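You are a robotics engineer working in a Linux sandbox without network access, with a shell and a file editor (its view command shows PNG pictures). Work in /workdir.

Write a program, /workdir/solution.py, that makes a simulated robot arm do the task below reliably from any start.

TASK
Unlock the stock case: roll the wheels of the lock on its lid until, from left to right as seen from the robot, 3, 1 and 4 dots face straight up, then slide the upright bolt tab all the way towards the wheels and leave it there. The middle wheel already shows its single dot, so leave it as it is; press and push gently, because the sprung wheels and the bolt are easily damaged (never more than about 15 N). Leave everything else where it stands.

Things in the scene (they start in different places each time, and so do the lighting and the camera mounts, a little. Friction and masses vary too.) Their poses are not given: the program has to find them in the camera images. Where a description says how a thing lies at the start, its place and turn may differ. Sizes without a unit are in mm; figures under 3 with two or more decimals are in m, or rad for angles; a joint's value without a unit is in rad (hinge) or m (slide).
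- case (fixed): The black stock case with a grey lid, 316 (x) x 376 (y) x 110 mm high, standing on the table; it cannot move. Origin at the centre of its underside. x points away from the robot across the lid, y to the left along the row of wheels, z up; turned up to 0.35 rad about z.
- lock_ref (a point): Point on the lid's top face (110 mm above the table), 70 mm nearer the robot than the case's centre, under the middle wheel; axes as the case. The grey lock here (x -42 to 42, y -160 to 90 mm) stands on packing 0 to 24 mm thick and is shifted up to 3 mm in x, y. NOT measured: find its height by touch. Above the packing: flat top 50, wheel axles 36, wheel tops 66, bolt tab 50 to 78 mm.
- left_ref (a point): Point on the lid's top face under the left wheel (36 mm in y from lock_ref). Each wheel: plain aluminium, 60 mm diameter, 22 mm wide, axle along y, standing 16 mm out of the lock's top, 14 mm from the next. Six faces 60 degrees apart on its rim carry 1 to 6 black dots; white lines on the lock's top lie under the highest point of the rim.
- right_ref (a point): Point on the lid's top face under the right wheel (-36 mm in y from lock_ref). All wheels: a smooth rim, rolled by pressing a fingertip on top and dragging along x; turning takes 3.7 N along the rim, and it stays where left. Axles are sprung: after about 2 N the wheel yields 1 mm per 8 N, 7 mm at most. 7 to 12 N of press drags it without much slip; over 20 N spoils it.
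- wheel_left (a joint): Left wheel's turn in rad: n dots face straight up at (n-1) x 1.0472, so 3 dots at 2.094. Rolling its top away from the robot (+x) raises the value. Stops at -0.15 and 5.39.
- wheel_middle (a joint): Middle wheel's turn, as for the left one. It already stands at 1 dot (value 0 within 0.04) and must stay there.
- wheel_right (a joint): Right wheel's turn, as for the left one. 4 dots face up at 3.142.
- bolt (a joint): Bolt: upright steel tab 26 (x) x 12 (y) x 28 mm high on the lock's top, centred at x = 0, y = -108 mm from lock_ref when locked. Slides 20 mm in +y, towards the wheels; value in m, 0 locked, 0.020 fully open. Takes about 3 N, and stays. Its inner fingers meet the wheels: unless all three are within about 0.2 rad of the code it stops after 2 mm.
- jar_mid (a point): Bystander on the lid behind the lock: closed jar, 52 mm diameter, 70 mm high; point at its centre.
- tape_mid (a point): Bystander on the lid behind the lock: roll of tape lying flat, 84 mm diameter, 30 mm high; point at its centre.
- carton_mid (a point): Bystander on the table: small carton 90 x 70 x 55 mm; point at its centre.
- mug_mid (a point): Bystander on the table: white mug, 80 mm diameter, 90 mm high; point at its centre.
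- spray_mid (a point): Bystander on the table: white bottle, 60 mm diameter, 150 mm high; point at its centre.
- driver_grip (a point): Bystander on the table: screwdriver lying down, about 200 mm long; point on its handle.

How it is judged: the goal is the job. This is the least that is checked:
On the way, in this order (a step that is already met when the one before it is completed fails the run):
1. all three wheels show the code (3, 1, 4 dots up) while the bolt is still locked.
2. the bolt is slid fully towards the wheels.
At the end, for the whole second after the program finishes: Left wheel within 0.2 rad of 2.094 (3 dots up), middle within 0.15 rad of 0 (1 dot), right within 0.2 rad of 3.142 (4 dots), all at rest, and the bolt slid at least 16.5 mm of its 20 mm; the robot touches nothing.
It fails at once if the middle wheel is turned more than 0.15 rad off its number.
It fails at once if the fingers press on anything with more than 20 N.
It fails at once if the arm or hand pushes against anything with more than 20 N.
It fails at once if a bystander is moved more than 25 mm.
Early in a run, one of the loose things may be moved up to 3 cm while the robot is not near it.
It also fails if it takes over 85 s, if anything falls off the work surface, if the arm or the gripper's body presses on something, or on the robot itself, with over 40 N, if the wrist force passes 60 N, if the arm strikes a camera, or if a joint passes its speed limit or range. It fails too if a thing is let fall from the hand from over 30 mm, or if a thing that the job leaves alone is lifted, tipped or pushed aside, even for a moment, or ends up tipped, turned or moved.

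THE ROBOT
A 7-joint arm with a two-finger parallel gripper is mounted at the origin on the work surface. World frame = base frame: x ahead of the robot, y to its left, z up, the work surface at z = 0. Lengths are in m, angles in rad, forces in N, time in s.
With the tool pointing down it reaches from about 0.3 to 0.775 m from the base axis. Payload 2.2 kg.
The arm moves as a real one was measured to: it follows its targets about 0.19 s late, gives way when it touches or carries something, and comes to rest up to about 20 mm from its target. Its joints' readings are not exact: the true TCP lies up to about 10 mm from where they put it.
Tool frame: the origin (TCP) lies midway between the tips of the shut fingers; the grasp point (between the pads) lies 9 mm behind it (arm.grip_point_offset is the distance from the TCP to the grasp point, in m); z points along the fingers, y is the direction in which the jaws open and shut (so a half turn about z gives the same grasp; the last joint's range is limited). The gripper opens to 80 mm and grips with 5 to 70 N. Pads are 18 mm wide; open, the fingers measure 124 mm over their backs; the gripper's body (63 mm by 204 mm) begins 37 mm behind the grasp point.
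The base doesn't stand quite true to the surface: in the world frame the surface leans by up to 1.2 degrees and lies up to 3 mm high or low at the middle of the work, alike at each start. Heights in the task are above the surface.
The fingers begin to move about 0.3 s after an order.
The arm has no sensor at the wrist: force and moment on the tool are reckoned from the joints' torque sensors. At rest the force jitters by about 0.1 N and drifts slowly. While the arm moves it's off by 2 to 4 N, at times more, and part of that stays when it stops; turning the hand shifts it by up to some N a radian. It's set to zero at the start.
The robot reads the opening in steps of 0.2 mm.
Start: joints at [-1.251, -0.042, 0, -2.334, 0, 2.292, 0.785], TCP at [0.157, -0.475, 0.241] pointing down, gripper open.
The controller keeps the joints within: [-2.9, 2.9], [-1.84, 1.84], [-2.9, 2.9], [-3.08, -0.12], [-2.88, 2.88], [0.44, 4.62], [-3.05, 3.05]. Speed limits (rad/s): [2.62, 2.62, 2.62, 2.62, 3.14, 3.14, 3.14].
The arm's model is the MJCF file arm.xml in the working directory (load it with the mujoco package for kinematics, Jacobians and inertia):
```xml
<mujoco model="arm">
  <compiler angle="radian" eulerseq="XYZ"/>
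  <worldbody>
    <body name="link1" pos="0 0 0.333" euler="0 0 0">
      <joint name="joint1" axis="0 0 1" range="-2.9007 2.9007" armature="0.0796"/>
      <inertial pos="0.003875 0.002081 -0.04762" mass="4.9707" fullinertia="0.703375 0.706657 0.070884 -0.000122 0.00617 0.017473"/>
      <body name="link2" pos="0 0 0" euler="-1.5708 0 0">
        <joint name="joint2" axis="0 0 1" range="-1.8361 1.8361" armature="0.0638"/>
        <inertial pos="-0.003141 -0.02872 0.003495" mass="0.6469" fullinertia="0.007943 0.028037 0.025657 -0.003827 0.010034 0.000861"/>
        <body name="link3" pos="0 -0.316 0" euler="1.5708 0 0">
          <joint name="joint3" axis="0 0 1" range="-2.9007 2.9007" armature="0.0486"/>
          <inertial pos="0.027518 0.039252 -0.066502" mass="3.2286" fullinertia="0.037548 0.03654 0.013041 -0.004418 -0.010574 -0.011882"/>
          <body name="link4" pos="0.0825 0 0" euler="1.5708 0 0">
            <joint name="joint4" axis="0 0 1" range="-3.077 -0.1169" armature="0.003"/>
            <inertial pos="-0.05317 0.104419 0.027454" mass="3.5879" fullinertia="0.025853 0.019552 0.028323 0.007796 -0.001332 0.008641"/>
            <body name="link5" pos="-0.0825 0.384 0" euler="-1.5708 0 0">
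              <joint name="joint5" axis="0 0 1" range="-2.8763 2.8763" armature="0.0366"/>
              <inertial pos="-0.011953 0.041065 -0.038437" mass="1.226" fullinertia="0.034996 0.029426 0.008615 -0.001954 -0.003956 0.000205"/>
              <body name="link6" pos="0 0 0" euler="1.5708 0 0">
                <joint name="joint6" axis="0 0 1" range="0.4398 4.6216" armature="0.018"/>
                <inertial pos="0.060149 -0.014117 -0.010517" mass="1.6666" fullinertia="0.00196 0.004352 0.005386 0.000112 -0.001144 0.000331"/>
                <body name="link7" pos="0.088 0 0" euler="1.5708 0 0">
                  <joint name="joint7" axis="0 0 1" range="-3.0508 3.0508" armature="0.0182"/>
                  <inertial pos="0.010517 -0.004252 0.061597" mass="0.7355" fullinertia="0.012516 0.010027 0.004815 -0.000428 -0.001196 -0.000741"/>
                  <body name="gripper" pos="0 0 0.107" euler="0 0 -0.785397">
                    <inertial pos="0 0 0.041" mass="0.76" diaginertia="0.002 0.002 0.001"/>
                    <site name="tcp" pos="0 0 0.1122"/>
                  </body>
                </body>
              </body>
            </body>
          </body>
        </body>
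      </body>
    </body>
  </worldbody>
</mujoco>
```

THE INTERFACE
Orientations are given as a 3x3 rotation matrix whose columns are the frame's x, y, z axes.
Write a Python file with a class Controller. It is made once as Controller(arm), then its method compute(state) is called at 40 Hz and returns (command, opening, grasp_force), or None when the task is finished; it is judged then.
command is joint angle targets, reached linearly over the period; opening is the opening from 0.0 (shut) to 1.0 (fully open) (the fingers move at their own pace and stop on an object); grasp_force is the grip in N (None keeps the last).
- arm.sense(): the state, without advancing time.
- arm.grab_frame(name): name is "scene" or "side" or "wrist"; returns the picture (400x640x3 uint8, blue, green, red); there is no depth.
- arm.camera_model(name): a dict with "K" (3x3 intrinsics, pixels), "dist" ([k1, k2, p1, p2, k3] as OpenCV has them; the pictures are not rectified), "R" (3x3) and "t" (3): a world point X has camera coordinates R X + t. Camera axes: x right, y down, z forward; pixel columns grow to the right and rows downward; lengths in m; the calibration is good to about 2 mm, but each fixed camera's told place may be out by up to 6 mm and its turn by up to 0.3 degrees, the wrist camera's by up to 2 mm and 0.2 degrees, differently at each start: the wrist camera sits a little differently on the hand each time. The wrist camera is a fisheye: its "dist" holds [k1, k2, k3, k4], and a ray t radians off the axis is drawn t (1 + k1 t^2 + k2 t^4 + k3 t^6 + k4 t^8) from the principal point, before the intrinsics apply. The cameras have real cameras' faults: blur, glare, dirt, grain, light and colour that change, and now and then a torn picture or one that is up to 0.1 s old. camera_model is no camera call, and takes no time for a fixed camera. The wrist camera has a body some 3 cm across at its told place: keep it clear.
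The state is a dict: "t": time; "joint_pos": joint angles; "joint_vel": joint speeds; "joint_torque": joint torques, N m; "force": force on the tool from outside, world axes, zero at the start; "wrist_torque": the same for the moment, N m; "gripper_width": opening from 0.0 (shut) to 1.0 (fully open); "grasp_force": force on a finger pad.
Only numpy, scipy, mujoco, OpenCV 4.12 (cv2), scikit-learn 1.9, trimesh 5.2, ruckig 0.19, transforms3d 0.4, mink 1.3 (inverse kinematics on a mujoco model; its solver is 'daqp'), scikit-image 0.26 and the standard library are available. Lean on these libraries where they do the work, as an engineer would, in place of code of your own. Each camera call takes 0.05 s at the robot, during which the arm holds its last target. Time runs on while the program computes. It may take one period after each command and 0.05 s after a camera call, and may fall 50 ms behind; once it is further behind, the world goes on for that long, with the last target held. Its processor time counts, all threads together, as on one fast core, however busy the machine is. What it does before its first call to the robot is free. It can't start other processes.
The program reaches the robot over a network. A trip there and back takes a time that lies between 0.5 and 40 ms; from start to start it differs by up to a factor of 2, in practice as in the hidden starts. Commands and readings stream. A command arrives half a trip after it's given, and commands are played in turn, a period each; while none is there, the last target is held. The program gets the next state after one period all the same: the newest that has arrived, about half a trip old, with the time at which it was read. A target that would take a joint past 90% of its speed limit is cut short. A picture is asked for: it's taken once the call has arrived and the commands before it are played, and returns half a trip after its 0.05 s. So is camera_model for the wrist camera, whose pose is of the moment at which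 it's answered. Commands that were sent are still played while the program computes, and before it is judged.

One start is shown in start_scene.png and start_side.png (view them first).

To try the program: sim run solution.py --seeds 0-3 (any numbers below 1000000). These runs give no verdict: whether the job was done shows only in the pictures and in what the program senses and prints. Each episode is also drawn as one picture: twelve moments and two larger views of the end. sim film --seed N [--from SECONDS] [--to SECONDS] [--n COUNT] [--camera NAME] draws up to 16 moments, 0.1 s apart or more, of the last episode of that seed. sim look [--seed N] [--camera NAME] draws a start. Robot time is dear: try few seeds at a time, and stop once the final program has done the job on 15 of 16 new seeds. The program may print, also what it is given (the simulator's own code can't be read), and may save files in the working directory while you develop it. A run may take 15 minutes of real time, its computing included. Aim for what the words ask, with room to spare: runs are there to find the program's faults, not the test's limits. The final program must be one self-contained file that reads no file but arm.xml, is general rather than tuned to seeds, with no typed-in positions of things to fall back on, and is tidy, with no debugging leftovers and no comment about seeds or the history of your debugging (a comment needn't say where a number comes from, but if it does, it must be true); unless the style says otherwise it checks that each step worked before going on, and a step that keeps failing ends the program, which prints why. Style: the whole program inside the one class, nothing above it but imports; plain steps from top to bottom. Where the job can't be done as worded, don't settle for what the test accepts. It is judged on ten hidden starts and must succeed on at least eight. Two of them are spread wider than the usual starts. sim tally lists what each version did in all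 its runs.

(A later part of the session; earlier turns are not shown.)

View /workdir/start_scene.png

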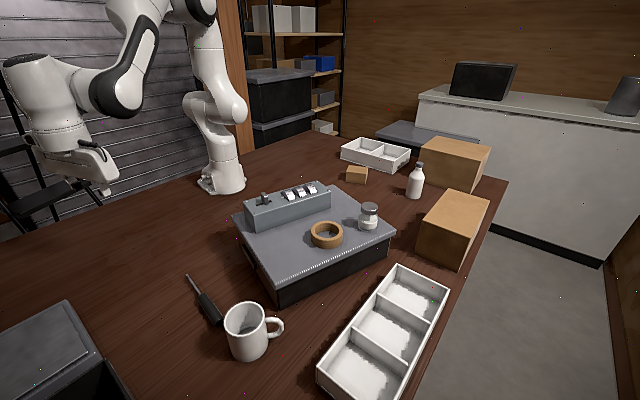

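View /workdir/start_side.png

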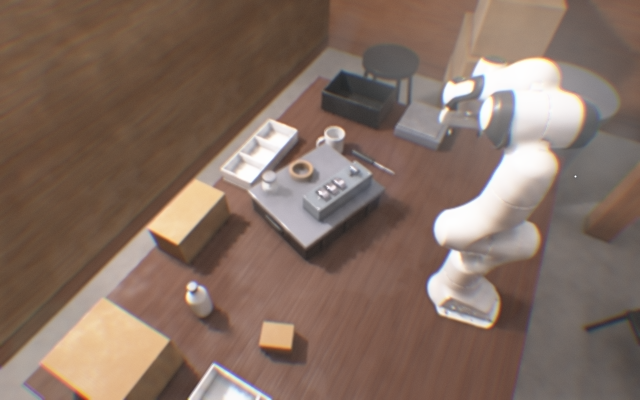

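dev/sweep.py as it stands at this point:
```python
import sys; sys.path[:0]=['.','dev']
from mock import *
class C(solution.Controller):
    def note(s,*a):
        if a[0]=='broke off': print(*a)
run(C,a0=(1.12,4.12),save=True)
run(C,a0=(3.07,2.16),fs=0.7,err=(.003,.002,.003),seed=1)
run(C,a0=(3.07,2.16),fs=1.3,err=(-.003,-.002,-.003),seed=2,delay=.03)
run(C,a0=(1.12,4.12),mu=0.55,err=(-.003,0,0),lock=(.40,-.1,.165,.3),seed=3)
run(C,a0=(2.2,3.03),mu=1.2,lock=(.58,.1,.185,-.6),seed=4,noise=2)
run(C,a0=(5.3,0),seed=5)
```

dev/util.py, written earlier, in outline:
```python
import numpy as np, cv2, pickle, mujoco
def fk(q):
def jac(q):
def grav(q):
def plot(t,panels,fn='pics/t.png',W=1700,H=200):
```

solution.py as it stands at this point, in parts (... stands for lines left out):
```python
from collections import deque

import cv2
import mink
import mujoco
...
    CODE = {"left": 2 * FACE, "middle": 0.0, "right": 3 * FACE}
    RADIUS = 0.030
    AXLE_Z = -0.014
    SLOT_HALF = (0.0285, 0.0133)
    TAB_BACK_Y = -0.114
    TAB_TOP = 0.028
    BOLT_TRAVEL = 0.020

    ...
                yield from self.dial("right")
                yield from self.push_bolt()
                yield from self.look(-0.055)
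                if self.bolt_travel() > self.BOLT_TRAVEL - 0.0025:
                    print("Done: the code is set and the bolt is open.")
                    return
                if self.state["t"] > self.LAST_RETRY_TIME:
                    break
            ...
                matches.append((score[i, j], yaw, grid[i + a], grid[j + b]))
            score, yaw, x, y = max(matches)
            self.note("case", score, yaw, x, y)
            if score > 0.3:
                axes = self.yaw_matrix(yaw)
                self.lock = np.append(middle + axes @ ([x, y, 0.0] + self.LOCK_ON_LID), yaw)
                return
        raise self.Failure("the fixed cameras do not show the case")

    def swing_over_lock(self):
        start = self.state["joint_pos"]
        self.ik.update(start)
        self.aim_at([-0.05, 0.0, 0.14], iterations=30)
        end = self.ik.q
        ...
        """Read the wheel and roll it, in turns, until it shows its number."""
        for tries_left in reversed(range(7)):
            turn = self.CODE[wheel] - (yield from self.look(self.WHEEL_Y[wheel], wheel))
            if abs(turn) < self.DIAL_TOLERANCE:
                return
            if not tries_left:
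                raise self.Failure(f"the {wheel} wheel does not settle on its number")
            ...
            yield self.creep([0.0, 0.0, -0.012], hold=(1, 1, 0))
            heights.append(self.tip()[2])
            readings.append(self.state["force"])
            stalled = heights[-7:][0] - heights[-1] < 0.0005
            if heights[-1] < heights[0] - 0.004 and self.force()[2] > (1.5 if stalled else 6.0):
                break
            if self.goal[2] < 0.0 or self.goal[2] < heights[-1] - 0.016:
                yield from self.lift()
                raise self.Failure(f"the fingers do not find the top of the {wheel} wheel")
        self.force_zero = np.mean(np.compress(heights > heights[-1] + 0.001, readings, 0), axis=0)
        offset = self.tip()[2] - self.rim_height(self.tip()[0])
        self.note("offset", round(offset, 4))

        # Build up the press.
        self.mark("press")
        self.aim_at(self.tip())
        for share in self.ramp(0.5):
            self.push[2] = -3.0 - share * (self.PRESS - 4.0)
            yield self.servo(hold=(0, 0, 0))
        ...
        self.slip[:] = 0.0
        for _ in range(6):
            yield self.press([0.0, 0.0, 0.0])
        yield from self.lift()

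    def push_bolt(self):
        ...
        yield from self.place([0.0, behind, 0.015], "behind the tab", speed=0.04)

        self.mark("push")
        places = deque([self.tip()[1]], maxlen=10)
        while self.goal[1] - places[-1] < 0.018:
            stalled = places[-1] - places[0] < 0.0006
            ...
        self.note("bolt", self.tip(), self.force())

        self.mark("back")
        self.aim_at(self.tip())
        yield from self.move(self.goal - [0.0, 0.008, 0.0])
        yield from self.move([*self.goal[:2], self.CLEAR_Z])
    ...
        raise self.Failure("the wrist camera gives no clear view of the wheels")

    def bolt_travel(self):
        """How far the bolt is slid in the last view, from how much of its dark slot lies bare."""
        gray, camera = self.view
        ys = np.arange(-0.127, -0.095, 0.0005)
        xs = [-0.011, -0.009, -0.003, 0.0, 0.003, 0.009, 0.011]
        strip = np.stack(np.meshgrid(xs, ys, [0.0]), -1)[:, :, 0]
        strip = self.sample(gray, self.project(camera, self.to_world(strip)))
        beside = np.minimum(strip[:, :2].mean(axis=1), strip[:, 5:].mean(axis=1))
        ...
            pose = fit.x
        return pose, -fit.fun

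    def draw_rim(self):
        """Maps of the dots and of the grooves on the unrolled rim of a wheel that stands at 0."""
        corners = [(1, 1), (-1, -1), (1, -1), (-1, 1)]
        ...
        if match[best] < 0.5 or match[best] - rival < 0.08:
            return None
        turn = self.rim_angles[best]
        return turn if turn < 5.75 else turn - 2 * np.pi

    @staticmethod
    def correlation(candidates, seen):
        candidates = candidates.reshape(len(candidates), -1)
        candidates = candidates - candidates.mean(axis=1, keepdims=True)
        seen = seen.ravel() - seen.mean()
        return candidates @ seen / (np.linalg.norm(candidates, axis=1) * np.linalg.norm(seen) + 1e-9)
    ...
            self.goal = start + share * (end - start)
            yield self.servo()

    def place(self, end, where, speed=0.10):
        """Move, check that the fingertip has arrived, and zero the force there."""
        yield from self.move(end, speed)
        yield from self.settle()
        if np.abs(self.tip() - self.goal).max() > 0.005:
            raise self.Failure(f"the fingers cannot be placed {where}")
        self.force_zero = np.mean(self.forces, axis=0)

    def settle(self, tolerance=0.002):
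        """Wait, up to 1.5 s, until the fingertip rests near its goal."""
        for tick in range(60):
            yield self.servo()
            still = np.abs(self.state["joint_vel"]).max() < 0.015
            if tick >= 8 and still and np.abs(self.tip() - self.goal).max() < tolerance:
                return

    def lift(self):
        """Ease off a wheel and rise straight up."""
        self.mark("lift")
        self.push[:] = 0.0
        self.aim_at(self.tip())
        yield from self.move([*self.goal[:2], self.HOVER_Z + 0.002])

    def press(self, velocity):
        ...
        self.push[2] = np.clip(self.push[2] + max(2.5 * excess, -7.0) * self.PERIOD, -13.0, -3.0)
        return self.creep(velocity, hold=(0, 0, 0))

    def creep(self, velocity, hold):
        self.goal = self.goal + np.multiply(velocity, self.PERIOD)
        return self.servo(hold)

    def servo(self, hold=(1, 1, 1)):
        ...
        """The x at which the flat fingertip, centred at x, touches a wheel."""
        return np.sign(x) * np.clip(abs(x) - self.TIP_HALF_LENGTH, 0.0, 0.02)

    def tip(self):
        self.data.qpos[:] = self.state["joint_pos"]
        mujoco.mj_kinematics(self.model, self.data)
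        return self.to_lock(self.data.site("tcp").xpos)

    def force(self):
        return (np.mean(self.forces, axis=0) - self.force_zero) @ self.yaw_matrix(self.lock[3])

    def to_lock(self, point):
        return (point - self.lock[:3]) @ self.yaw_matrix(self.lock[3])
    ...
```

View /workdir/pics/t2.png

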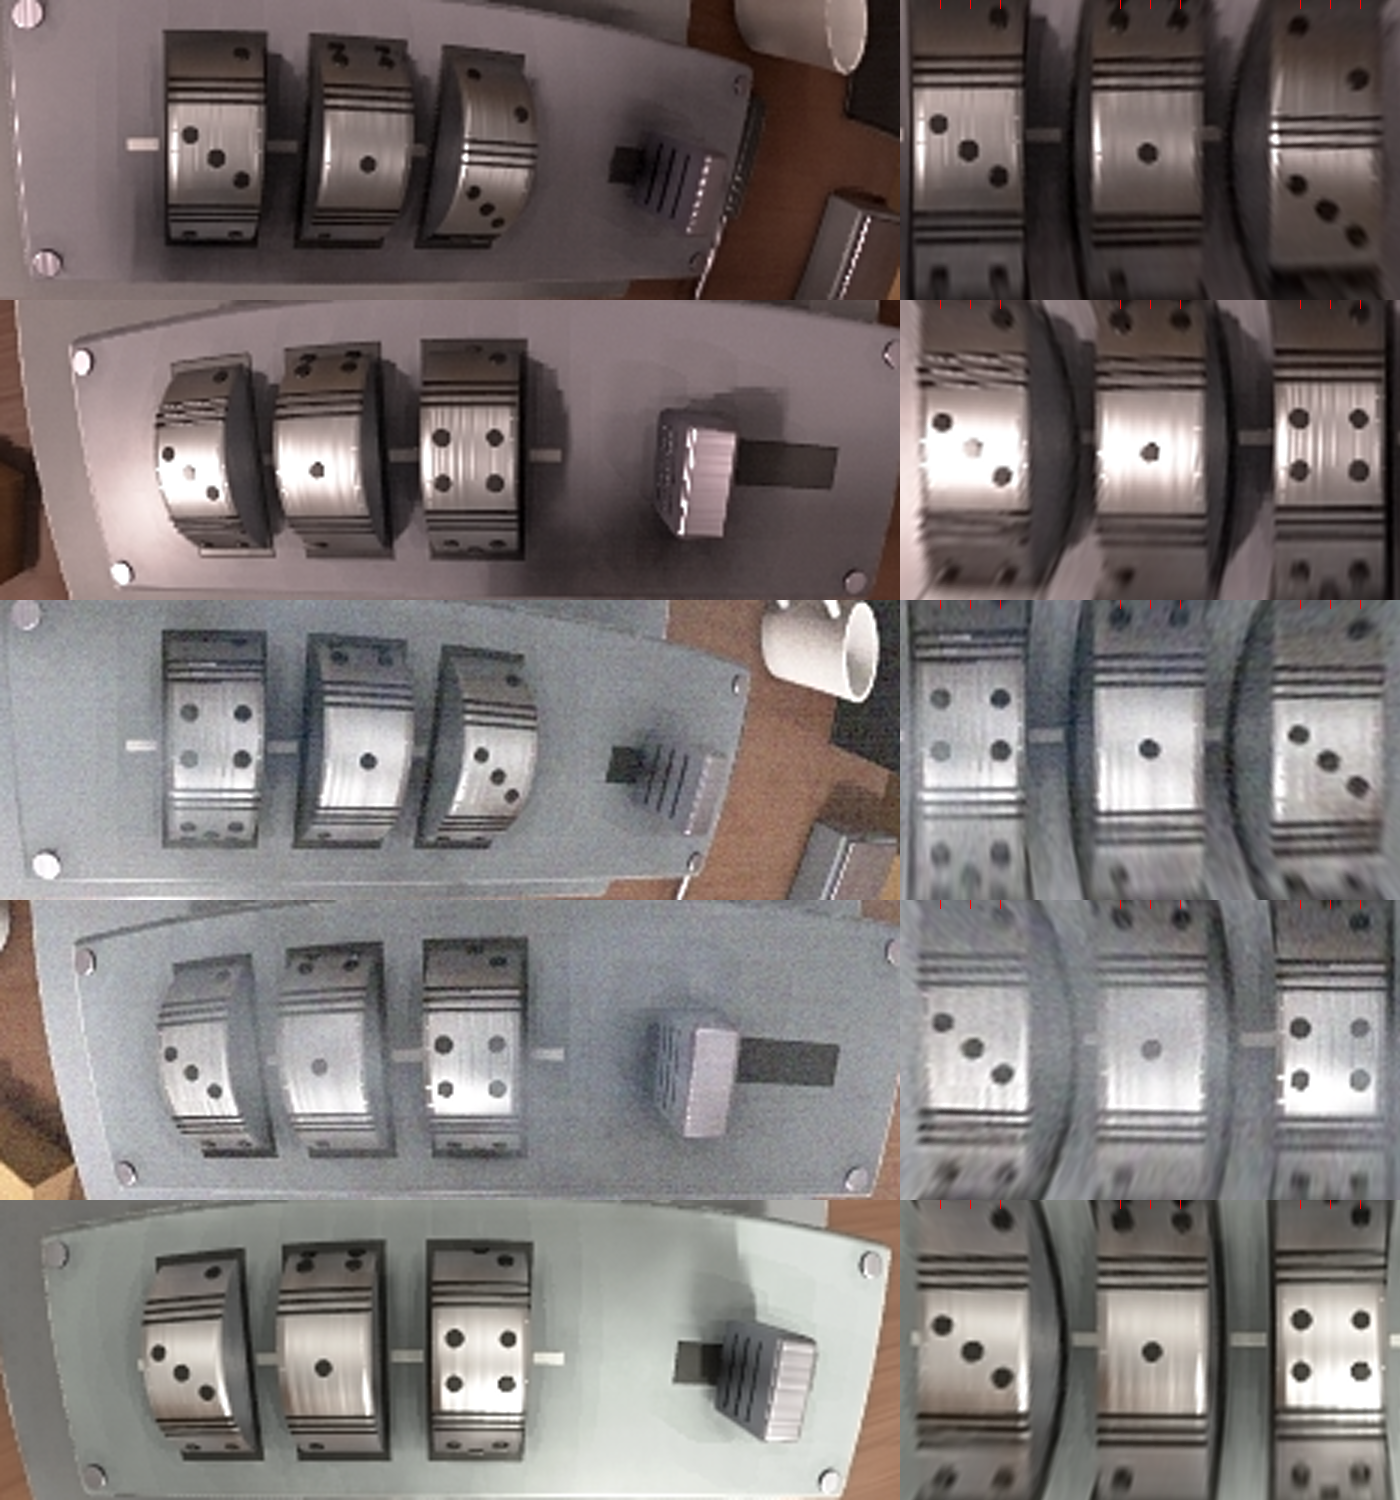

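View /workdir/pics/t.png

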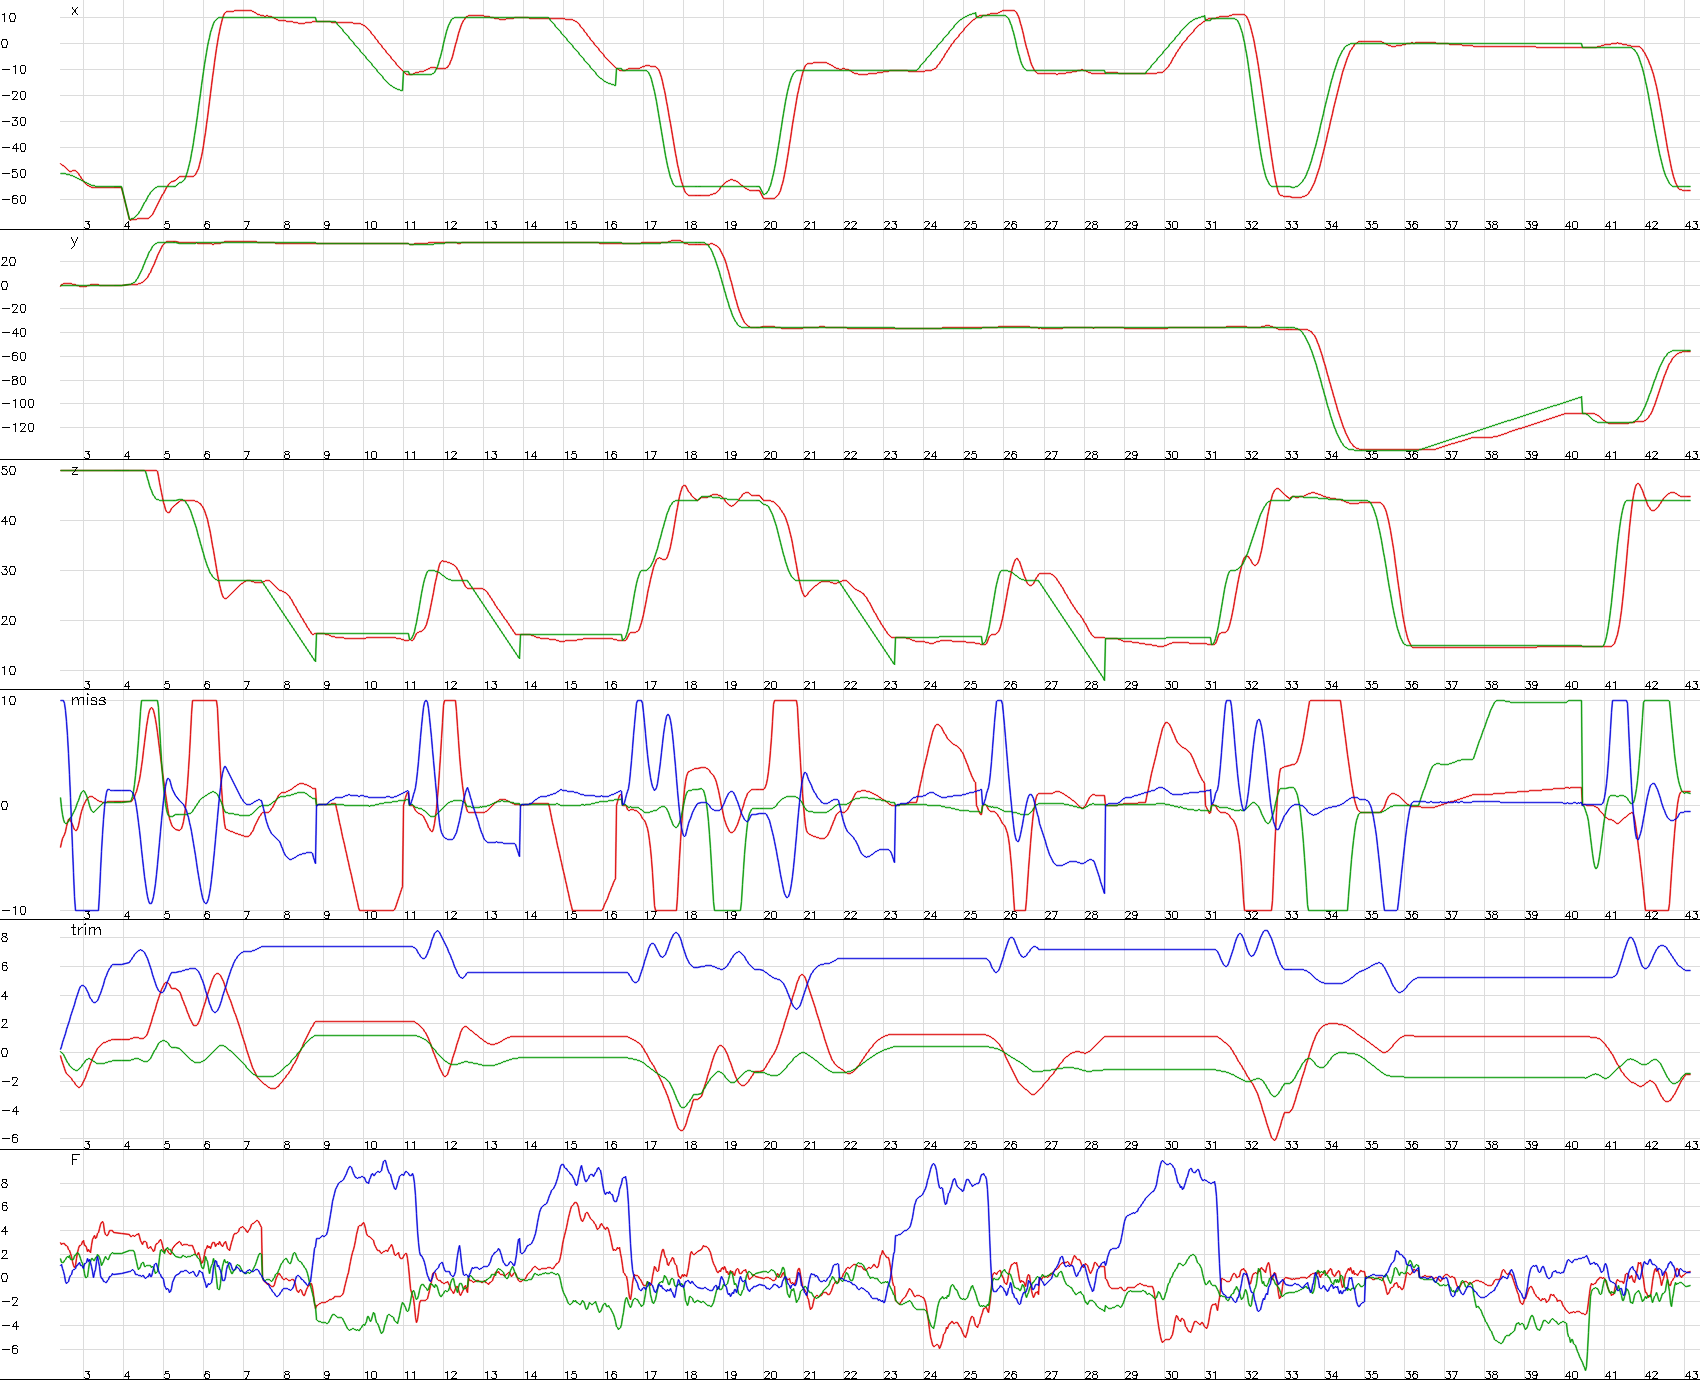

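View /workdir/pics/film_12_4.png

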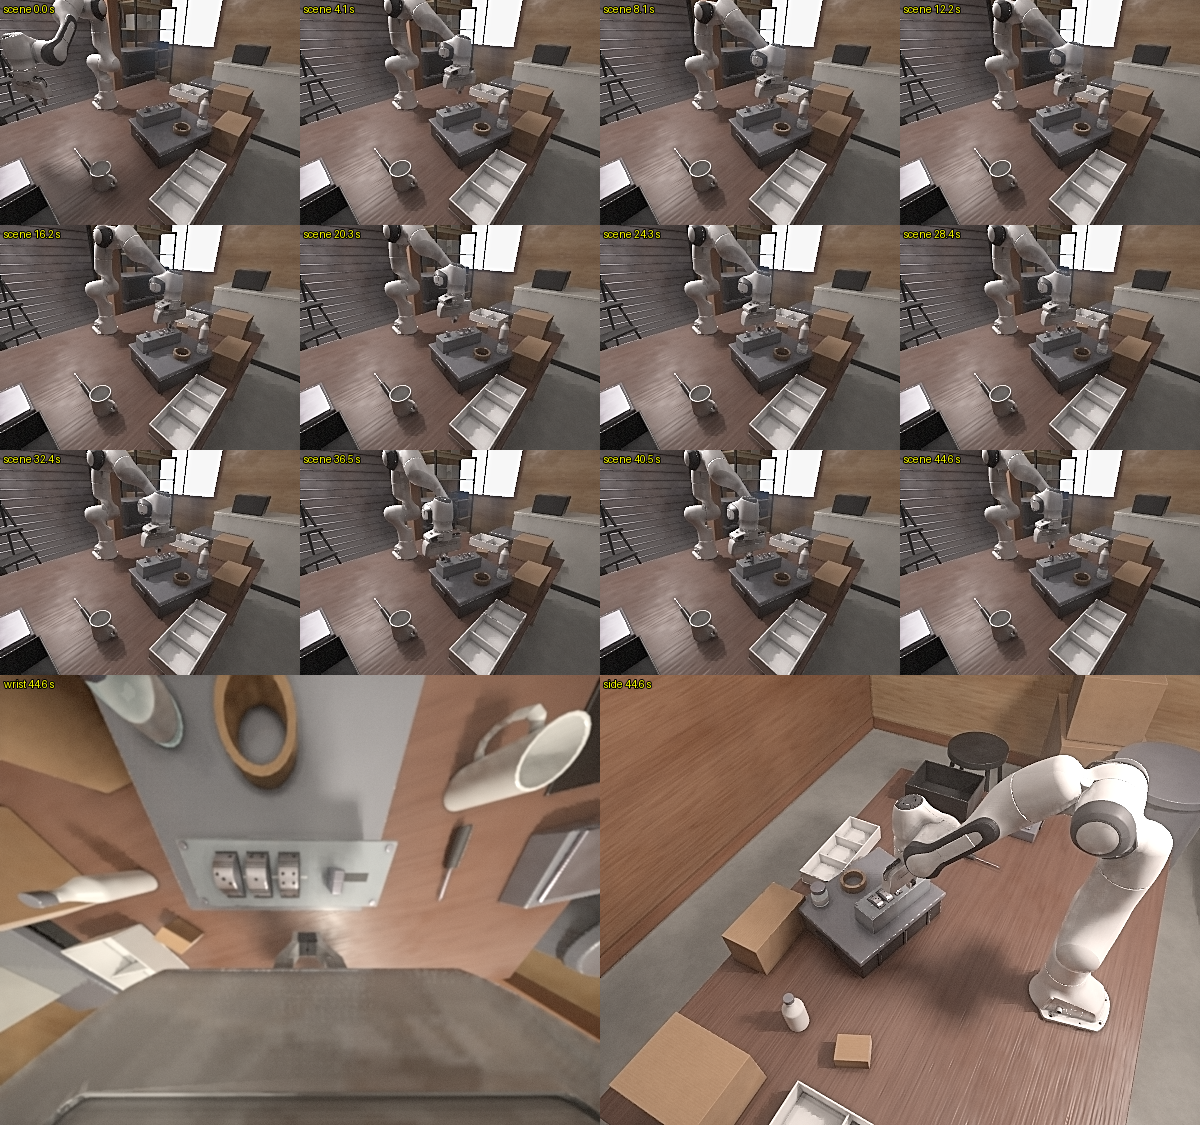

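```bash
cd /workdir; python - <<'E'
import re
s=open('solution.py').read()
def rep(a,b):
    global s
    assert s.count(a)==1,a; s=s.replace(a,b)
def between(a,b,new):
    global s
    i=s.index(a); j=s.index(b,i); s=s[:i]+new+s[j:]
rep("from collections import deque\n","from collections import deque\nfrom itertools import chain\n")
between("            stalled = heights[-7:]","                yield from self.lift()\n                raise",'''            stalled = heights[-7:][0] - heights[-1] < 0.0005
            held_back = heights[-1] - self.goal[2]
            felt = self.force()[2] > (1.5 if stalled else 6.0) or held_back > 0.012
            if felt and heights[-1] < heights[0] - 0.004:
                break
            if self.goal[2] < 0.0 or held_back > 0.016:
''')
between("    def place(self","    def settle(self",'''    def place(self, end, where, speed=0.10):
        """Move, check that the fingertip has arrived unhindered, and zero the force there."""
        for target in chain(self.move(end, speed), self.settle()):
            yield target
            if np.linalg.norm(self.force()) > self.FORCE_LIMIT:
                break
        if np.abs(self.tip() - end).max() > 0.005:
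            yield from self.lift(self.CLEAR_Z)
            raise self.Failure(f"the fingers cannot be placed {where}")
        self.force_zero = np.mean(self.forces, axis=0)

''')
rep("def lift(self):","def lift(self, height=HOVER_Z + 0.002):")
rep("Ease off a wheel and rise straight up.","Ease off whatever the fingers touch and rise straight up.")
rep("[*self.goal[:2], self.HOVER_Z + 0.002])","[*self.goal[:2], height])")
rep('''                if self.bolt_travel() > self.BOLT_TRAVEL - 0.0025:
                    print("Done: the code is set and the bolt is open.")
''','''                travel = self.bolt_travel()
                if travel > self.BOLT_TRAVEL - 0.0025:
                    print(f"Done: the bolt is seen slid by {travel * 1000:.0f} mm.")
''')
rep('''            if abs(turn) < self.DIAL_TOLERANCE:
''','''            print(f"The {wheel} wheel is {-turn:+.2f} rad from its number.")
            if abs(turn) < self.DIAL_TOLERANCE:
''')
rep('''        self.aim_at(self.tip())
        yield from self.move(self.goal - [0.0, 0.008''','''        # Back away from the tab before rising.
        self.aim_at(self.tip())
        yield from self.move(self.goal - [0.0, 0.008''')
rep('''        places = deque(''','''        # The push ends on force, or when the arm's springs are wound up to about 11 N.
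        places = deque(''')
rep('''    def swing_over_lock(self):
''','''    def swing_over_lock(self):
        """Swing from the start to a point well above the lock."""
''')
rep('''    def creep(self, velocity, hold):
''','''    def creep(self, velocity, hold):
        """One period of moving the goal at a velocity."""
''')
rep('''    def tip(self):
''','''    def tip(self):
        """Where the joints' readings put the fingertip."""
''')
rep('''    def force(self):
''','''    def force(self):
        """The force on the fingers, smoothed and zeroed, along the lock's axes."""
''')
rep('''    def correlation(candidates, seen):
''','''    def correlation(candidates, seen):
        """The normalised correlation of each candidate with what is seen."""
''')
rep("from how much of its dark slot lies bare.","from the bare length of its dark slot.")
rep('''        strip = np.stack(np.meshgrid(xs, ys, [0.0]), -1)[:, :, 0]''','''        strip = np.stack(np.meshgrid(xs, ys, [0.0]), -1)[:, :, 0]  # the slot and the top beside it''')
rep('''    def draw_rim(self):''','''    def draw_rim(self):''')
rep('''        return turn if turn < 5.75 else turn - 2 * np.pi''','''        return turn if turn < 5.75 else turn - 2 * np.pi  # wraps between the wheel's two stops''')
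rep("    SLOT_HALF = (0.0285, 0.0133)\n","    SLOT_HALF = (0.0285, 0.0133)  # of the dark opening around each wheel\n")
rep("    TAB_BACK_Y = -0.114\n","    TAB_BACK_Y = -0.114  # when locked\n")
open('dev/sol_hooks.py','w').write(s)
s=re.sub(r'\n    def note\(self, \*a\): pass\n    def mark\(self, \*a\): pass\n','',s)
s=re.sub(r'^ *self\.(note|mark)\(.*\n','',s,flags=re.M)
open('solution.py','w').write(s)
E
cat solution.py; awk 'length>100' solution.py; export OMP_NUM_THREADS=1; python dev/sweep.py | grep '^t\|Stop'
python - <<'E'
import sys,glob; sys.path[:0]=['.','dev']
from util import *
src=open('solution.py').read().replace("            if score > 0.3:","            print('best %.2f'%score,'far runner-up %.2f'%max([m[0] for m in matches if abs(m[1]-yaw)>.25 or np.hypot(m[2]-x,m[3]-y)>.05]))\n            if score > 0.3:")
ns={}; exec(src,ns)
for fn in sorted(glob.glob('data/r_*')):
    D={f['name']:f for f in pickle.load(open(fn,'rb'))['frames']}
    class A:
        def grab_frame(s,n): return D[n]['im']
        def camera_model(s,n): return D[n]['cam']
    ns['Controller'](A()).find_case()
E
```

```text
from collections import deque
from itertools import chain

import cv2
import mink
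import mujoco
import numpy as np
from scipy.ndimage import gaussian_filter1d, map_coordinates, maximum_filter1d
from scipy.optimize import minimize
from scipy.spatial.transform import Rotation


class Controller:
    """Dials 3-1-4 on the case's lock with the shut fingertips, then slides the bolt open.

    Positions near the lock are in the lock's frame: axes as the case, origin on the lock's
    flat top under the middle wheel. Steps are generators that yield one joint target a period.
    """

    PERIOD = 0.025
    GRIP = 40.0
    LAST_RETRY_TIME = 62.0

    # The case and its lock.
    LID_HEIGHT = 0.110
    LID_HALF = (0.158, 0.188)
    LOCK_ON_LID = np.array([-0.070, 0.0, 0.062])  # on packing of middling thickness
    WHEEL_Y = {"left": 0.036, "middle": 0.0, "right": -0.036}
    FACE = np.pi / 3
    CODE = {"left": 2 * FACE, "middle": 0.0, "right": 3 * FACE}
    RADIUS = 0.030
    AXLE_Z = -0.014
    SLOT_HALF = (0.0285, 0.0133)  # of the dark opening around each wheel
    TAB_BACK_Y = -0.114  # when locked
    TAB_TOP = 0.028
    BOLT_TRAVEL = 0.020

    # The fingertips and how they are used.
    TIP_HALF_LENGTH = 0.008  # of the flat end, along x
    FINGER_HALF_THICKNESS = 0.015  # along y, where the shut fingers meet the tab's top edge
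    CLEAR_Z = 0.044  # clears the wheels and the tab
    HOVER_Z = 0.028  # clears the wheels
    PRESS = 8.7
    PULL = 3.7
    FORCE_LIMIT = 13.5
    MAX_STROKE = 0.030
    DIAL_TOLERANCE = 0.08

    # The arm's springs (in the joints and at the TCP) and joint friction, fitted to its motion.
    JOINT_STIFFNESS = np.diag([40.0, 30.0, 50.0, 25.0, 35.0, 25.0, 10.0])
    TCP_STIFFNESS = np.diag([400.0, 400.0, 400.0, 15.0, 15.0, 15.0])
    JOINT_FRICTION = np.array([1.0, 1.1, 1.4, 0.9, 0.8, 0.7, 0.5])
    LAG_PERIODS = 9

    class Failure(Exception):
        """A step could not be done."""

    def __init__(self, arm):
        self.arm = arm
        self.model = mujoco.MjModel.from_xml_path("arm.xml")
        self.data = mujoco.MjData(self.model)
        self.ik = mink.Configuration(self.model)
        self.tcp_task = mink.FrameTask("tcp", "site", position_cost=1.0, orientation_cost=1.0)
        self.elbow_task = mink.PostureTask(self.model, cost=[0, 0, 0.1, 0, 0, 0, 0])
        self.elbow_task.set_target(np.zeros(7))
        self.rim_angles = np.arange(360) * np.pi / 180
        self.rim_across = np.linspace(-0.009, 0.009, 37)
        self.dot_map, self.groove_map = self.draw_rim()
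        self.forces = deque(maxlen=4)
        self.force_zero = np.zeros(3)
        self.push = np.zeros(3)  # the force that the fingertip is to exert
        self.trim = np.zeros(3)  # the integrated miss of the fingertip
        self.slip = np.zeros(7)  # the way each joint last moved, from -1 to 1
        self.steps = self.job()

    def compute(self, state):
        self.state = state
        self.forces.append(state["force"])
        target = next(self.steps, None)
        return None if target is None else (target, 0.0, self.GRIP)

    # ------------------------------------------------------------------ the job

    def job(self):
        try:
            self.find_case()
            yield from self.swing_over_lock()
            yield from self.look(0.0, "middle", height=0.07, search=0.03)
            for _ in range(3):
                yield from self.dial("left")
                yield from self.dial("right")
                yield from self.push_bolt()
                yield from self.look(-0.055)
                travel = self.bolt_travel()
                if travel > self.BOLT_TRAVEL - 0.0025:
                    print(f"Done: the bolt is seen slid by {travel * 1000:.0f} mm.")
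                    return
                if self.state["t"] > self.LAST_RETRY_TIME:
                    break
            raise self.Failure("the bolt does not slide open")
        except self.Failure as reason:
            print(f"Stopped: {reason}.")

    def find_case(self):
        """Match the lid's outline in the two fixed cameras, both mapped onto the lid's plane."""
        cell, size = 0.004, 300
        grid = (np.arange(size) - size / 2) * cell
        middle = np.array([0.55, 0.0, self.LID_HEIGHT])  # of the searched 1.2 m square
        plane = middle + np.stack(np.meshgrid(grid, grid, [0.0], indexing="ij"), -1).reshape(-1, 3)
        a, b = (round(half / cell) for half in self.LID_HALF)
        for _ in range(3):
            views = []
            for name in ("scene", "side"):
                blue = self.arm.grab_frame(name)[:, :, 0].astype(np.float32)
                pixels = self.project(self.arm.camera_model(name), plane, fisheye=False)
                views.append(self.sample(np.log(cv2.GaussianBlur(blue, (0, 0), 1.0) + 20), pixels))
            views = np.stack(views, -1).reshape(size, size, 2)
            matches = []
            for yaw in np.arange(-0.9, 0.9, 0.025):
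                turn = cv2.getRotationMatrix2D((size / 2, size / 2), -np.degrees(yaw), 1.0)
                turned = cv2.warpAffine(views, turn, (size, size), borderMode=cv2.BORDER_REPLICATE)
                rise_x, rise_y = (np.tanh(cv2.Sobel(turned, -1, *d)) for d in ((0, 1), (1, 0)))
                rise_x = cv2.blur(rise_x[..., 0] + rise_x[..., 1], (2 * b, 3))
                rise_y = cv2.blur(rise_y[..., 0] + rise_y[..., 1], (3, 2 * a))
                score = (rise_x[:-2 * a, b:-b] - rise_x[2 * a:, b:-b]
                         + rise_y[a:-a, :-2 * b] - rise_y[a:-a, 2 * b:]) / 8
                i, j = np.unravel_index(score.argmax(), score.shape)
                matches.append((score[i, j], yaw, grid[i + a], grid[j + b]))
            score, yaw, x, y = max(matches)
            if score > 0.3:
                axes = self.yaw_matrix(yaw)
                self.lock = np.append(middle + axes @ ([x, y, 0.0] + self.LOCK_ON_LID), yaw)
                return
        raise self.Failure("the fixed cameras do not show the case")

    def swing_over_lock(self):
        """Swing from the start to a point well above the lock."""
        start = self.state["joint_pos"]
        self.ik.update(start)
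        self.aim_at([-0.05, 0.0, 0.14], iterations=30)
        end = self.ik.q
        for share in self.ramp(2.2):
            yield start + share * (end - start)

    def dial(self, wheel):
        """Read the wheel and roll it, in turns, until it shows its number."""
        for tries_left in reversed(range(7)):
            turn = self.CODE[wheel] - (yield from self.look(self.WHEEL_Y[wheel], wheel))
            print(f"The {wheel} wheel is {-turn:+.2f} rad from its number.")
            if abs(turn) < self.DIAL_TOLERANCE:
                return
            if not tries_left:
                raise self.Failure(f"the {wheel} wheel does not settle on its number")
            strokes = int(np.ceil(abs(turn) * self.RADIUS / self.MAX_STROKE))
            for _ in range(strokes):
                yield from self.roll(wheel, turn * self.RADIUS / strokes)

    def roll(self, wheel, distance):
        """One stroke: press on the wheel, drag its rim the signed distance along x, let go."""
        way = np.sign(distance)
        x, y = -distance / 2, self.WHEEL_Y[wheel]
        yield from self.place([x, y, self.HOVER_Z], f"over the {wheel} wheel")

        # Find the rim's height by touch. What the force reads on the way down is its zero.
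        heights, readings = [], []
        while True:
            yield self.creep([0.0, 0.0, -0.012], hold=(1, 1, 0))
            heights.append(self.tip()[2])
            readings.append(self.state["force"])
            stalled = heights[-7:][0] - heights[-1] < 0.0005
            held_back = heights[-1] - self.goal[2]
            felt = self.force()[2] > (1.5 if stalled else 6.0) or held_back > 0.012
            if felt and heights[-1] < heights[0] - 0.004:
                break
            if self.goal[2] < 0.0 or held_back > 0.016:
                yield from self.lift()
                raise self.Failure(f"the fingers do not find the top of the {wheel} wheel")
        self.force_zero = np.mean(np.compress(heights > heights[-1] + 0.001, readings, 0), axis=0)
        offset = self.tip()[2] - self.rim_height(self.tip()[0])

        # Build up the press.
        self.aim_at(self.tip())
        for share in self.ramp(0.5):
            self.push[2] = -3.0 - share * (self.PRESS - 4.0)
            yield self.servo(hold=(0, 0, 0))
        for _ in range(40):
            if self.force()[2] > self.PRESS - 2.0:
                break
            yield self.press([0.0, 0.0, 0.0])

        # Drag, slowing towards the end, until the fingertip has covered the distance.
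        end = self.tip()[0] + distance
        while (to_go := way * (end - self.tip()[0])) > 0.0007:
            lead = way * (self.goal[0] - self.tip()[0])
            if lead > 0.02 or np.linalg.norm(self.force()) > self.FORCE_LIMIT:
                break
            pull = way * 0.8 * self.PULL - self.PRESS * self.overhang(self.tip()[0]) / self.RADIUS
            self.push[0] += 0.1 * (pull - self.push[0])
            speed = way * np.clip(2.0 * to_go, 0.005, 0.018)
            rise = offset + self.rim_height(self.tip()[0]) - self.goal[2]
            yield self.press([speed, 0.0, 4.0 * rise])

        # Take the pull off before the press, so that the wheel stays where it is.
        self.aim_at([self.tip()[0], *self.goal[1:]])
        self.push[0] -= way * 0.8 * self.PULL
        self.slip[:] = 0.0
        for _ in range(6):
            yield self.press([0.0, 0.0, 0.0])
        yield from self.lift()

    def push_bolt(self):
        """Push the tab from behind until it stands against a stop."""
        behind = self.TAB_BACK_Y - self.FINGER_HALF_THICKNESS - 0.010
        yield from self.place([0.0, behind, self.CLEAR_Z], "above the lock's end")
        yield from self.place([0.0, behind, 0.015], "behind the tab", speed=0.04)

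        # The push ends on force, or when the arm's springs are wound up to about 11 N.
        places = deque([self.tip()[1]], maxlen=10)
        while self.goal[1] - places[-1] < 0.018:
            stalled = places[-1] - places[0] < 0.0006
            if -self.force()[1] > (7.0 if stalled else 10.5):
                break
            yield self.creep([0.0, 0.011, 0.0], hold=(0, 0, 0))
            places.append(self.tip()[1])

        # Back away from the tab before rising.
        self.aim_at(self.tip())
        yield from self.move(self.goal - [0.0, 0.008, 0.0])
        yield from self.move([*self.goal[:2], self.CLEAR_Z])

    # ------------------------------------------------------------------ seeing the lock

    def look(self, y, wheel=None, height=CLEAR_Z, search=0.006):
        """Hold the wrist camera over the lock at y, update the lock's pose and read a wheel's turn.

        Two pictures must agree; if they do not, or are unclear, another viewpoint is tried.
        """
        for dx, dy in ((0.0, 0.0), (-0.025, -0.018), (0.012, 0.015), (-0.03, 0.02), (0.01, -0.03)):
            yield from self.move([-0.055 + dx, y + dy, height])
            yield from self.settle(tolerance=0.006)
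            clear = []
            for _ in range(3):
                picture = self.arm.grab_frame("wrist").astype(np.float32)
                camera = self.arm.camera_model("wrist")
                gray = np.log(cv2.GaussianBlur(picture.mean(axis=2), (0, 0), 0.6) + 10)
                pose, contrast = self.fit_slots(gray, camera, search)
                turn = self.read_wheel(picture, gray, camera, pose, wheel) if wheel else 0.0
                yield self.target
                # A middle wheel off its dot would mean that the fit is out by a whole wheel.
                if contrast < 0.2 or turn is None or (wheel == "middle" and abs(turn) > 0.2):
                    continue
                for other_pose, other_turn in clear:
                    if np.abs(pose - other_pose)[:3].max() < 0.002 and abs(turn - other_turn) < 0.06:
                        self.set_lock((pose + other_pose) / 2)
                        self.view = gray, camera
                        return (turn + other_turn) / 2
                clear.append((pose, turn))
        raise self.Failure("the wrist camera gives no clear view of the wheels")

    def bolt_travel(self):
        """How far the bolt is slid in the last view, from the bare length of its dark slot."""
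        gray, camera = self.view
        ys = np.arange(-0.127, -0.095, 0.0005)
        xs = [-0.011, -0.009, -0.003, 0.0, 0.003, 0.009, 0.011]
        strip = np.stack(np.meshgrid(xs, ys, [0.0]), -1)[:, :, 0]  # the slot and the top beside it
        strip = self.sample(gray, self.project(camera, self.to_world(strip)))
        beside = np.minimum(strip[:, :2].mean(axis=1), strip[:, 5:].mean(axis=1))
        darkness = beside - strip[:, 2:5].mean(axis=1)
        bare_to = ys[np.cumsum(darkness - max(0.5 * darkness.max(), 0.1)).argmax()]

        # Seen from the wheels' side, it is the tab's top edge that hides the rest of the slot.
        _, camera_y, camera_z = self.to_lock(-camera["R"].T @ camera["t"])
        back = bare_to + max(camera_y - bare_to, 0.0) * self.TAB_TOP / camera_z
        return back - self.TAB_BACK_Y

    def fit_slots(self, gray, camera, search):
        """The lock's pose (x, y, z, yaw) that best puts the wheels' dark slots on the picture."""
        camera_y = self.to_lock(-camera["R"].T @ camera["t"])[1]
        length, width = self.SLOT_HALF
        edges, outwards = [], []
        for y in self.WHEEL_Y.values():
            for side in (-1, 1):
                edges += [(side * length, y + u, 0) for u in np.linspace(-0.010, 0.010, 7)]
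                outwards += [(side, 0, 0)] * 7
                if side * (camera_y - y) > 0.0:  # the other side hides behind the wheel
                    along = np.linspace(-0.026, 0.026, 9)
                else:
                    along = (-0.026, 0.026)
                edges += [(u, y + side * width, 0) for u in along]
                outwards += [(0, side, 0)] * len(along)
        edges, outwards = np.array(edges), np.array(outwards)

        def contrast(poses, gap):
            pairs = np.concatenate([edges + gap * outwards, edges - gap * outwards])
            poses = np.atleast_2d(poses)
            points = pairs @ self.yaw_matrix(poses[:, 3]).transpose(0, 2, 1) + poses[:, None, :3]
            outside, inside = np.split(self.sample(gray, self.project(camera, points)), 2, axis=1)
            return np.tanh(2 * (outside - inside)).mean(axis=1)

        def span(reach, step):
            return np.arange(-round(reach / step), round(reach / step) + 1) * step

        shifts = np.meshgrid(span(search, 0.003), span(search, 0.003), span(search * 0.8, 0.012),
                             span(search * 2, 0.06))
        poses = self.lock + np.stack(shifts, -1).reshape(-1, 4)
        pose = poses[contrast(poses, 0.002).argmax()]
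        for gap in (0.0015, 0.0008):
            simplex = pose + np.vstack([np.zeros(4), np.diag([1, 1, 3, 15]) * gap])
            fit = minimize(lambda p: -contrast(p, gap)[0], pose, method="Nelder-Mead",
                           options={"initial_simplex": simplex, "xatol": 3e-4, "fatol": 1e-3})
            pose = fit.x
        return pose, -fit.fun

    def draw_rim(self):
        """Maps of the dots and of the grooves on the unrolled rim of a wheel that stands at 0."""
        corners = [(1, 1), (-1, -1), (1, -1), (-1, 1)]
        faces = [[(0, 0)], corners[:2], corners[:2] + [(0, 0)], corners, corners + [(0, 0)],
                 corners + [(0, 1), (0, -1)]]
        angle, across = np.meshgrid(self.rim_angles, self.rim_across, indexing="ij")
        dots, grooves = np.zeros(angle.shape), np.zeros(angle.shape)
        for n, face in enumerate(faces):
            along = ((angle + n * self.FACE + np.pi) % (2 * np.pi) - np.pi) * self.RADIUS
            for i, j in face:
                dots += np.hypot(along - 0.0052 * i, across - 0.006 * j) < 0.0021
            for i in (-1, 0, 1):
                grooves += abs(along - self.FACE / 2 * self.RADIUS - 0.0024 * i) < 0.0005
        dots, grooves = (cv2.GaussianBlur(m, (0, 0), 1.0) for m in (dots, grooves))
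        return dots - dots.mean(axis=1, keepdims=True), grooves.mean(axis=1)

    def read_wheel(self, picture, gray, camera, pose, wheel):
        """The turn at which the rim's markings match the picture, or None if that is in doubt."""
        camera_x, _, camera_z = self.to_lock(-camera["R"].T @ camera["t"])
        facing = round(np.degrees(np.arctan2(camera_x, camera_z - self.AXLE_Z)))
        degrees = np.arange(max(facing - 55, -51), min(facing + 55, 51) + 1)
        angle, across = np.meshgrid(np.radians(degrees), self.rim_across, indexing="ij")
        rim = np.stack([self.RADIUS * np.sin(angle), self.WHEEL_Y[wheel] + across,
                        self.RADIUS * np.cos(angle) + self.AXLE_Z], -1)
        pixels = self.project(camera, rim @ self.yaw_matrix(pose[3]).T + pose[:3])

        # The hottest highlights come out black with a blue fringe: leave those rows out.
        blueness = self.sample(picture[..., 0] - picture[..., 2], pixels)
        usable = maximum_filter1d(blueness.max(axis=1), 9) < np.median(blueness) + 90
        if usable.mean() < 0.6:
            return None

        # Darkness against the bare metal nearby, scaled by the local contrast to offset glare.
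        dark = cv2.morphologyEx(self.sample(gray, pixels), cv2.MORPH_BLACKHAT, np.ones((15, 1)))
        local = gaussian_filter1d(maximum_filter1d(dark.max(axis=1) * usable, 31), 5)
        dark = np.tanh(1.5 * dark / (local[:, None] + 0.1))[usable]

        shown = (degrees[usable] - np.arange(360)[:, None]) % 360
        dots = self.correlation(self.dot_map[shown], dark - dark.mean(axis=1, keepdims=True))
        grooves = self.correlation(self.groove_map[shown], np.percentile(dark, 20, axis=1))
        match = dots + 0.3 * grooves
        best = match.argmax()
        rival = np.roll(match, -best)[20:-20].max()
        if match[best] < 0.5 or match[best] - rival < 0.08:
            return None
        turn = self.rim_angles[best]
        return turn if turn < 5.75 else turn - 2 * np.pi  # wraps between the wheel's two stops

    @staticmethod
    def correlation(candidates, seen):
        """The normalised correlation of each candidate with what is seen."""
        candidates = candidates.reshape(len(candidates), -1)
        candidates = candidates - candidates.mean(axis=1, keepdims=True)
        seen = seen.ravel() - seen.mean()
        return candidates @ seen / (np.linalg.norm(candidates, axis=1) * np.linalg.norm(seen) + 1e-9)

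    @staticmethod
    def project(camera, points, fisheye=True):
        """Pixels (column, row) of world points."""
        x, y, z = np.moveaxis(points @ camera["R"].T + camera["t"], -1, 0)
        k = camera["dist"]
        if fisheye:
            radius = np.hypot(x, y) + 1e-12
            off_axis = np.arctan2(radius, z)
            scale = off_axis * np.polyval([*k[::-1], 1.0], off_axis ** 2) / radius
        else:
            scale = np.polyval([k[4], k[1], k[0], 1.0], np.minimum((x * x + y * y) / z ** 2, 1.0)) / z
        (fx, _, cx), (_, fy, cy) = camera["K"][:2]
        return fx * x * scale + cx, fy * y * scale + cy

    @staticmethod
    def sample(picture, pixels):
        return map_coordinates(picture, pixels[::-1], order=1, mode="nearest")

    # ------------------------------------------------------------------ moving the hand

    def move(self, end, speed=0.10):
        """A straight, smooth move of the fingertip through free air."""
        start = self.goal
        for share in self.ramp(0.4 + np.linalg.norm(end - start) / speed):
            self.goal = start + share * (end - start)
            yield self.servo()

    def place(self, end, where, speed=0.10):
        """Move, check that the fingertip has arrived unhindered, and zero the force there."""
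        for target in chain(self.move(end, speed), self.settle()):
            yield target
            if np.linalg.norm(self.force()) > self.FORCE_LIMIT:
                break
        if np.abs(self.tip() - end).max() > 0.005:
            yield from self.lift(self.CLEAR_Z)
            raise self.Failure(f"the fingers cannot be placed {where}")
        self.force_zero = np.mean(self.forces, axis=0)

    def settle(self, tolerance=0.002):
        """Wait, up to 1.5 s, until the fingertip rests near its goal."""
        for tick in range(60):
            yield self.servo()
            still = np.abs(self.state["joint_vel"]).max() < 0.015
            if tick >= 8 and still and np.abs(self.tip() - self.goal).max() < tolerance:
                return

    def lift(self, height=HOVER_Z + 0.002):
        """Ease off whatever the fingers touch and rise straight up."""
        self.push[:] = 0.0
        self.aim_at(self.tip())
        yield from self.move([*self.goal[:2], height])

    def press(self, velocity):
        """One period of moving along the rim, with the load on the wheel held by force feedback."""
        excess = np.hypot(*self.force()[::2]) - np.hypot(self.PRESS, self.PULL)
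        self.push[2] = np.clip(self.push[2] + max(2.5 * excess, -7.0) * self.PERIOD, -13.0, -3.0)
        return self.creep(velocity, hold=(0, 0, 0))

    def creep(self, velocity, hold):
        """One period of moving the goal at a velocity."""
        self.goal = self.goal + np.multiply(velocity, self.PERIOD)
        return self.servo(hold)

    def servo(self, hold=(1, 1, 1)):
        """The joint target that takes the fingertip to the goal and makes it exert self.push.

        The arm is soft and its joints stick. The target is therefore set off by as much as its
        springs need to give the push and to beat the friction; what miss remains is integrated
        away along the held axes.
        """
        self.recent_goals.append(self.goal)
        miss = np.clip(self.recent_goals[0] - self.tip(), -0.003, 0.003) * hold
        self.trim += 3.0 * miss * self.PERIOD
        before = self.ik.q
        joints = self.solve_ik(self.goal + self.trim + 0.5 * miss)
        self.slip = np.clip(self.slip + (joints - before) / 0.002, -1.0, 1.0)

        jacobian = np.zeros((6, 7))
        mujoco.mj_jacSite(self.model, self.ik.data, jacobian[:3], jacobian[3:], 0)
        stiffness = self.JOINT_STIFFNESS + jacobian.T @ self.TCP_STIFFNESS @ jacobian
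        torque = jacobian[:3].T @ self.yaw_matrix(self.lock[3]) @ self.push
        torque += 0.7 * self.JOINT_FRICTION * self.slip
        self.target = joints + np.linalg.solve(stiffness, torque)
        return self.target

    def aim_at(self, goal, iterations=2):
        """Put the goal somewhere at once, without counting that as a movement of the joints."""
        self.goal = np.array(goal, dtype=float)
        self.recent_goals = deque([self.goal], maxlen=self.LAG_PERIODS + 1)
        self.solve_ik(self.goal + self.trim, iterations)

    def solve_ik(self, position, iterations=2):
        """Joints that put the fingertip at a position, pointing down, the jaws along y."""
        axes = self.yaw_matrix(self.lock[3])
        down = mink.SO3.from_matrix(axes @ np.diag([1.0, -1.0, -1.0]))
        self.tcp_task.set_target(
            mink.SE3.from_rotation_and_translation(down, axes @ position + self.lock[:3]))
        for _ in range(iterations):
            step = mink.solve_ik(self.ik, [self.tcp_task, self.elbow_task], 1.0, "daqp", 1e-4)
            self.ik.integrate_inplace(step, 1.0)
        return self.ik.q

    def ramp(self, duration):
        """A minimum-jerk rise from 0 to 1, one value a period."""
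        u = np.linspace(0.0, 1.0, round(duration / self.PERIOD) + 1)[1:]
        return u ** 3 * (10 - 15 * u + 6 * u ** 2)

    def set_lock(self, pose):
        """Take a new pose for the lock's frame without shifting the goal in the world."""
        goal = self.to_world(self.goal)
        self.lock = pose
        self.aim_at(self.to_lock(goal))

    def rim_height(self, x):
        """The height at which the flat fingertip, centred at x, touches a wheel."""
        return self.AXLE_Z + np.sqrt(self.RADIUS ** 2 - self.overhang(x) ** 2)

    def overhang(self, x):
        """The x at which the flat fingertip, centred at x, touches a wheel."""
        return np.sign(x) * np.clip(abs(x) - self.TIP_HALF_LENGTH, 0.0, 0.02)

    def tip(self):
        """Where the joints' readings put the fingertip."""
        self.data.qpos[:] = self.state["joint_pos"]
        mujoco.mj_kinematics(self.model, self.data)
        return self.to_lock(self.data.site("tcp").xpos)

    def force(self):
        """The force on the fingers, smoothed and zeroed, along the lock's axes."""
        return (np.mean(self.forces, axis=0) - self.force_zero) @ self.yaw_matrix(self.lock[3])

    def to_lock(self, point):
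        return (point - self.lock[:3]) @ self.yaw_matrix(self.lock[3])

    def to_world(self, point):
        return point @ self.yaw_matrix(self.lock[3]).T + self.lock[:3]

    @staticmethod
    def yaw_matrix(yaw):
        return Rotation.from_rotvec(np.multiply.outer(yaw, [0.0, 0.0, 1.0])).as_matrix()
                    if np.abs(pose - other_pose)[:3].max() < 0.002 and abs(turn - other_turn) < 0.06:
        return candidates @ seen / (np.linalg.norm(candidates, axis=1) * np.linalg.norm(seen) + 1e-9)
            scale = np.polyval([k[4], k[1], k[0], 1.0], np.minimum((x * x + y * y) / z ** 2, 1.0)) / z
t 33.0 {'look': 11.7} [0.0, 1.12, 2.12, 4.12, 3.12, 0.0]
t 32.9 {'look': 11.0} [0.0, 3.07, 2.11, 2.16, 3.19, 0.0]
t 40.7 {'look': 12.8} [0.0, 3.07, 1.99, 2.1, 2.16, 3.18, 0.0]
t 31.0 {'look': 13.0} [0.0, 1.12, 2.1, 4.12, 3.11, 0.0]
t 29.1 {'look': 10.7} [0.0, 2.2, 2.11, 3.03, 3.15, 0.0]
t 73.0 {'look': 11.5} [0.0, 5.3, 2.12, 0.0, 3.23, 3.17, 0.0]
best 0.49 far runner-up 0.21
best 0.51 far runner-up 0.17
best 0.62 far runner-up 0.20
best 0.67 far runner-up 0.25
best 0.67 far runner-up 0.24
best 0.60 far runner-up 0.21
best 0.69 far runner-up 0.22
```

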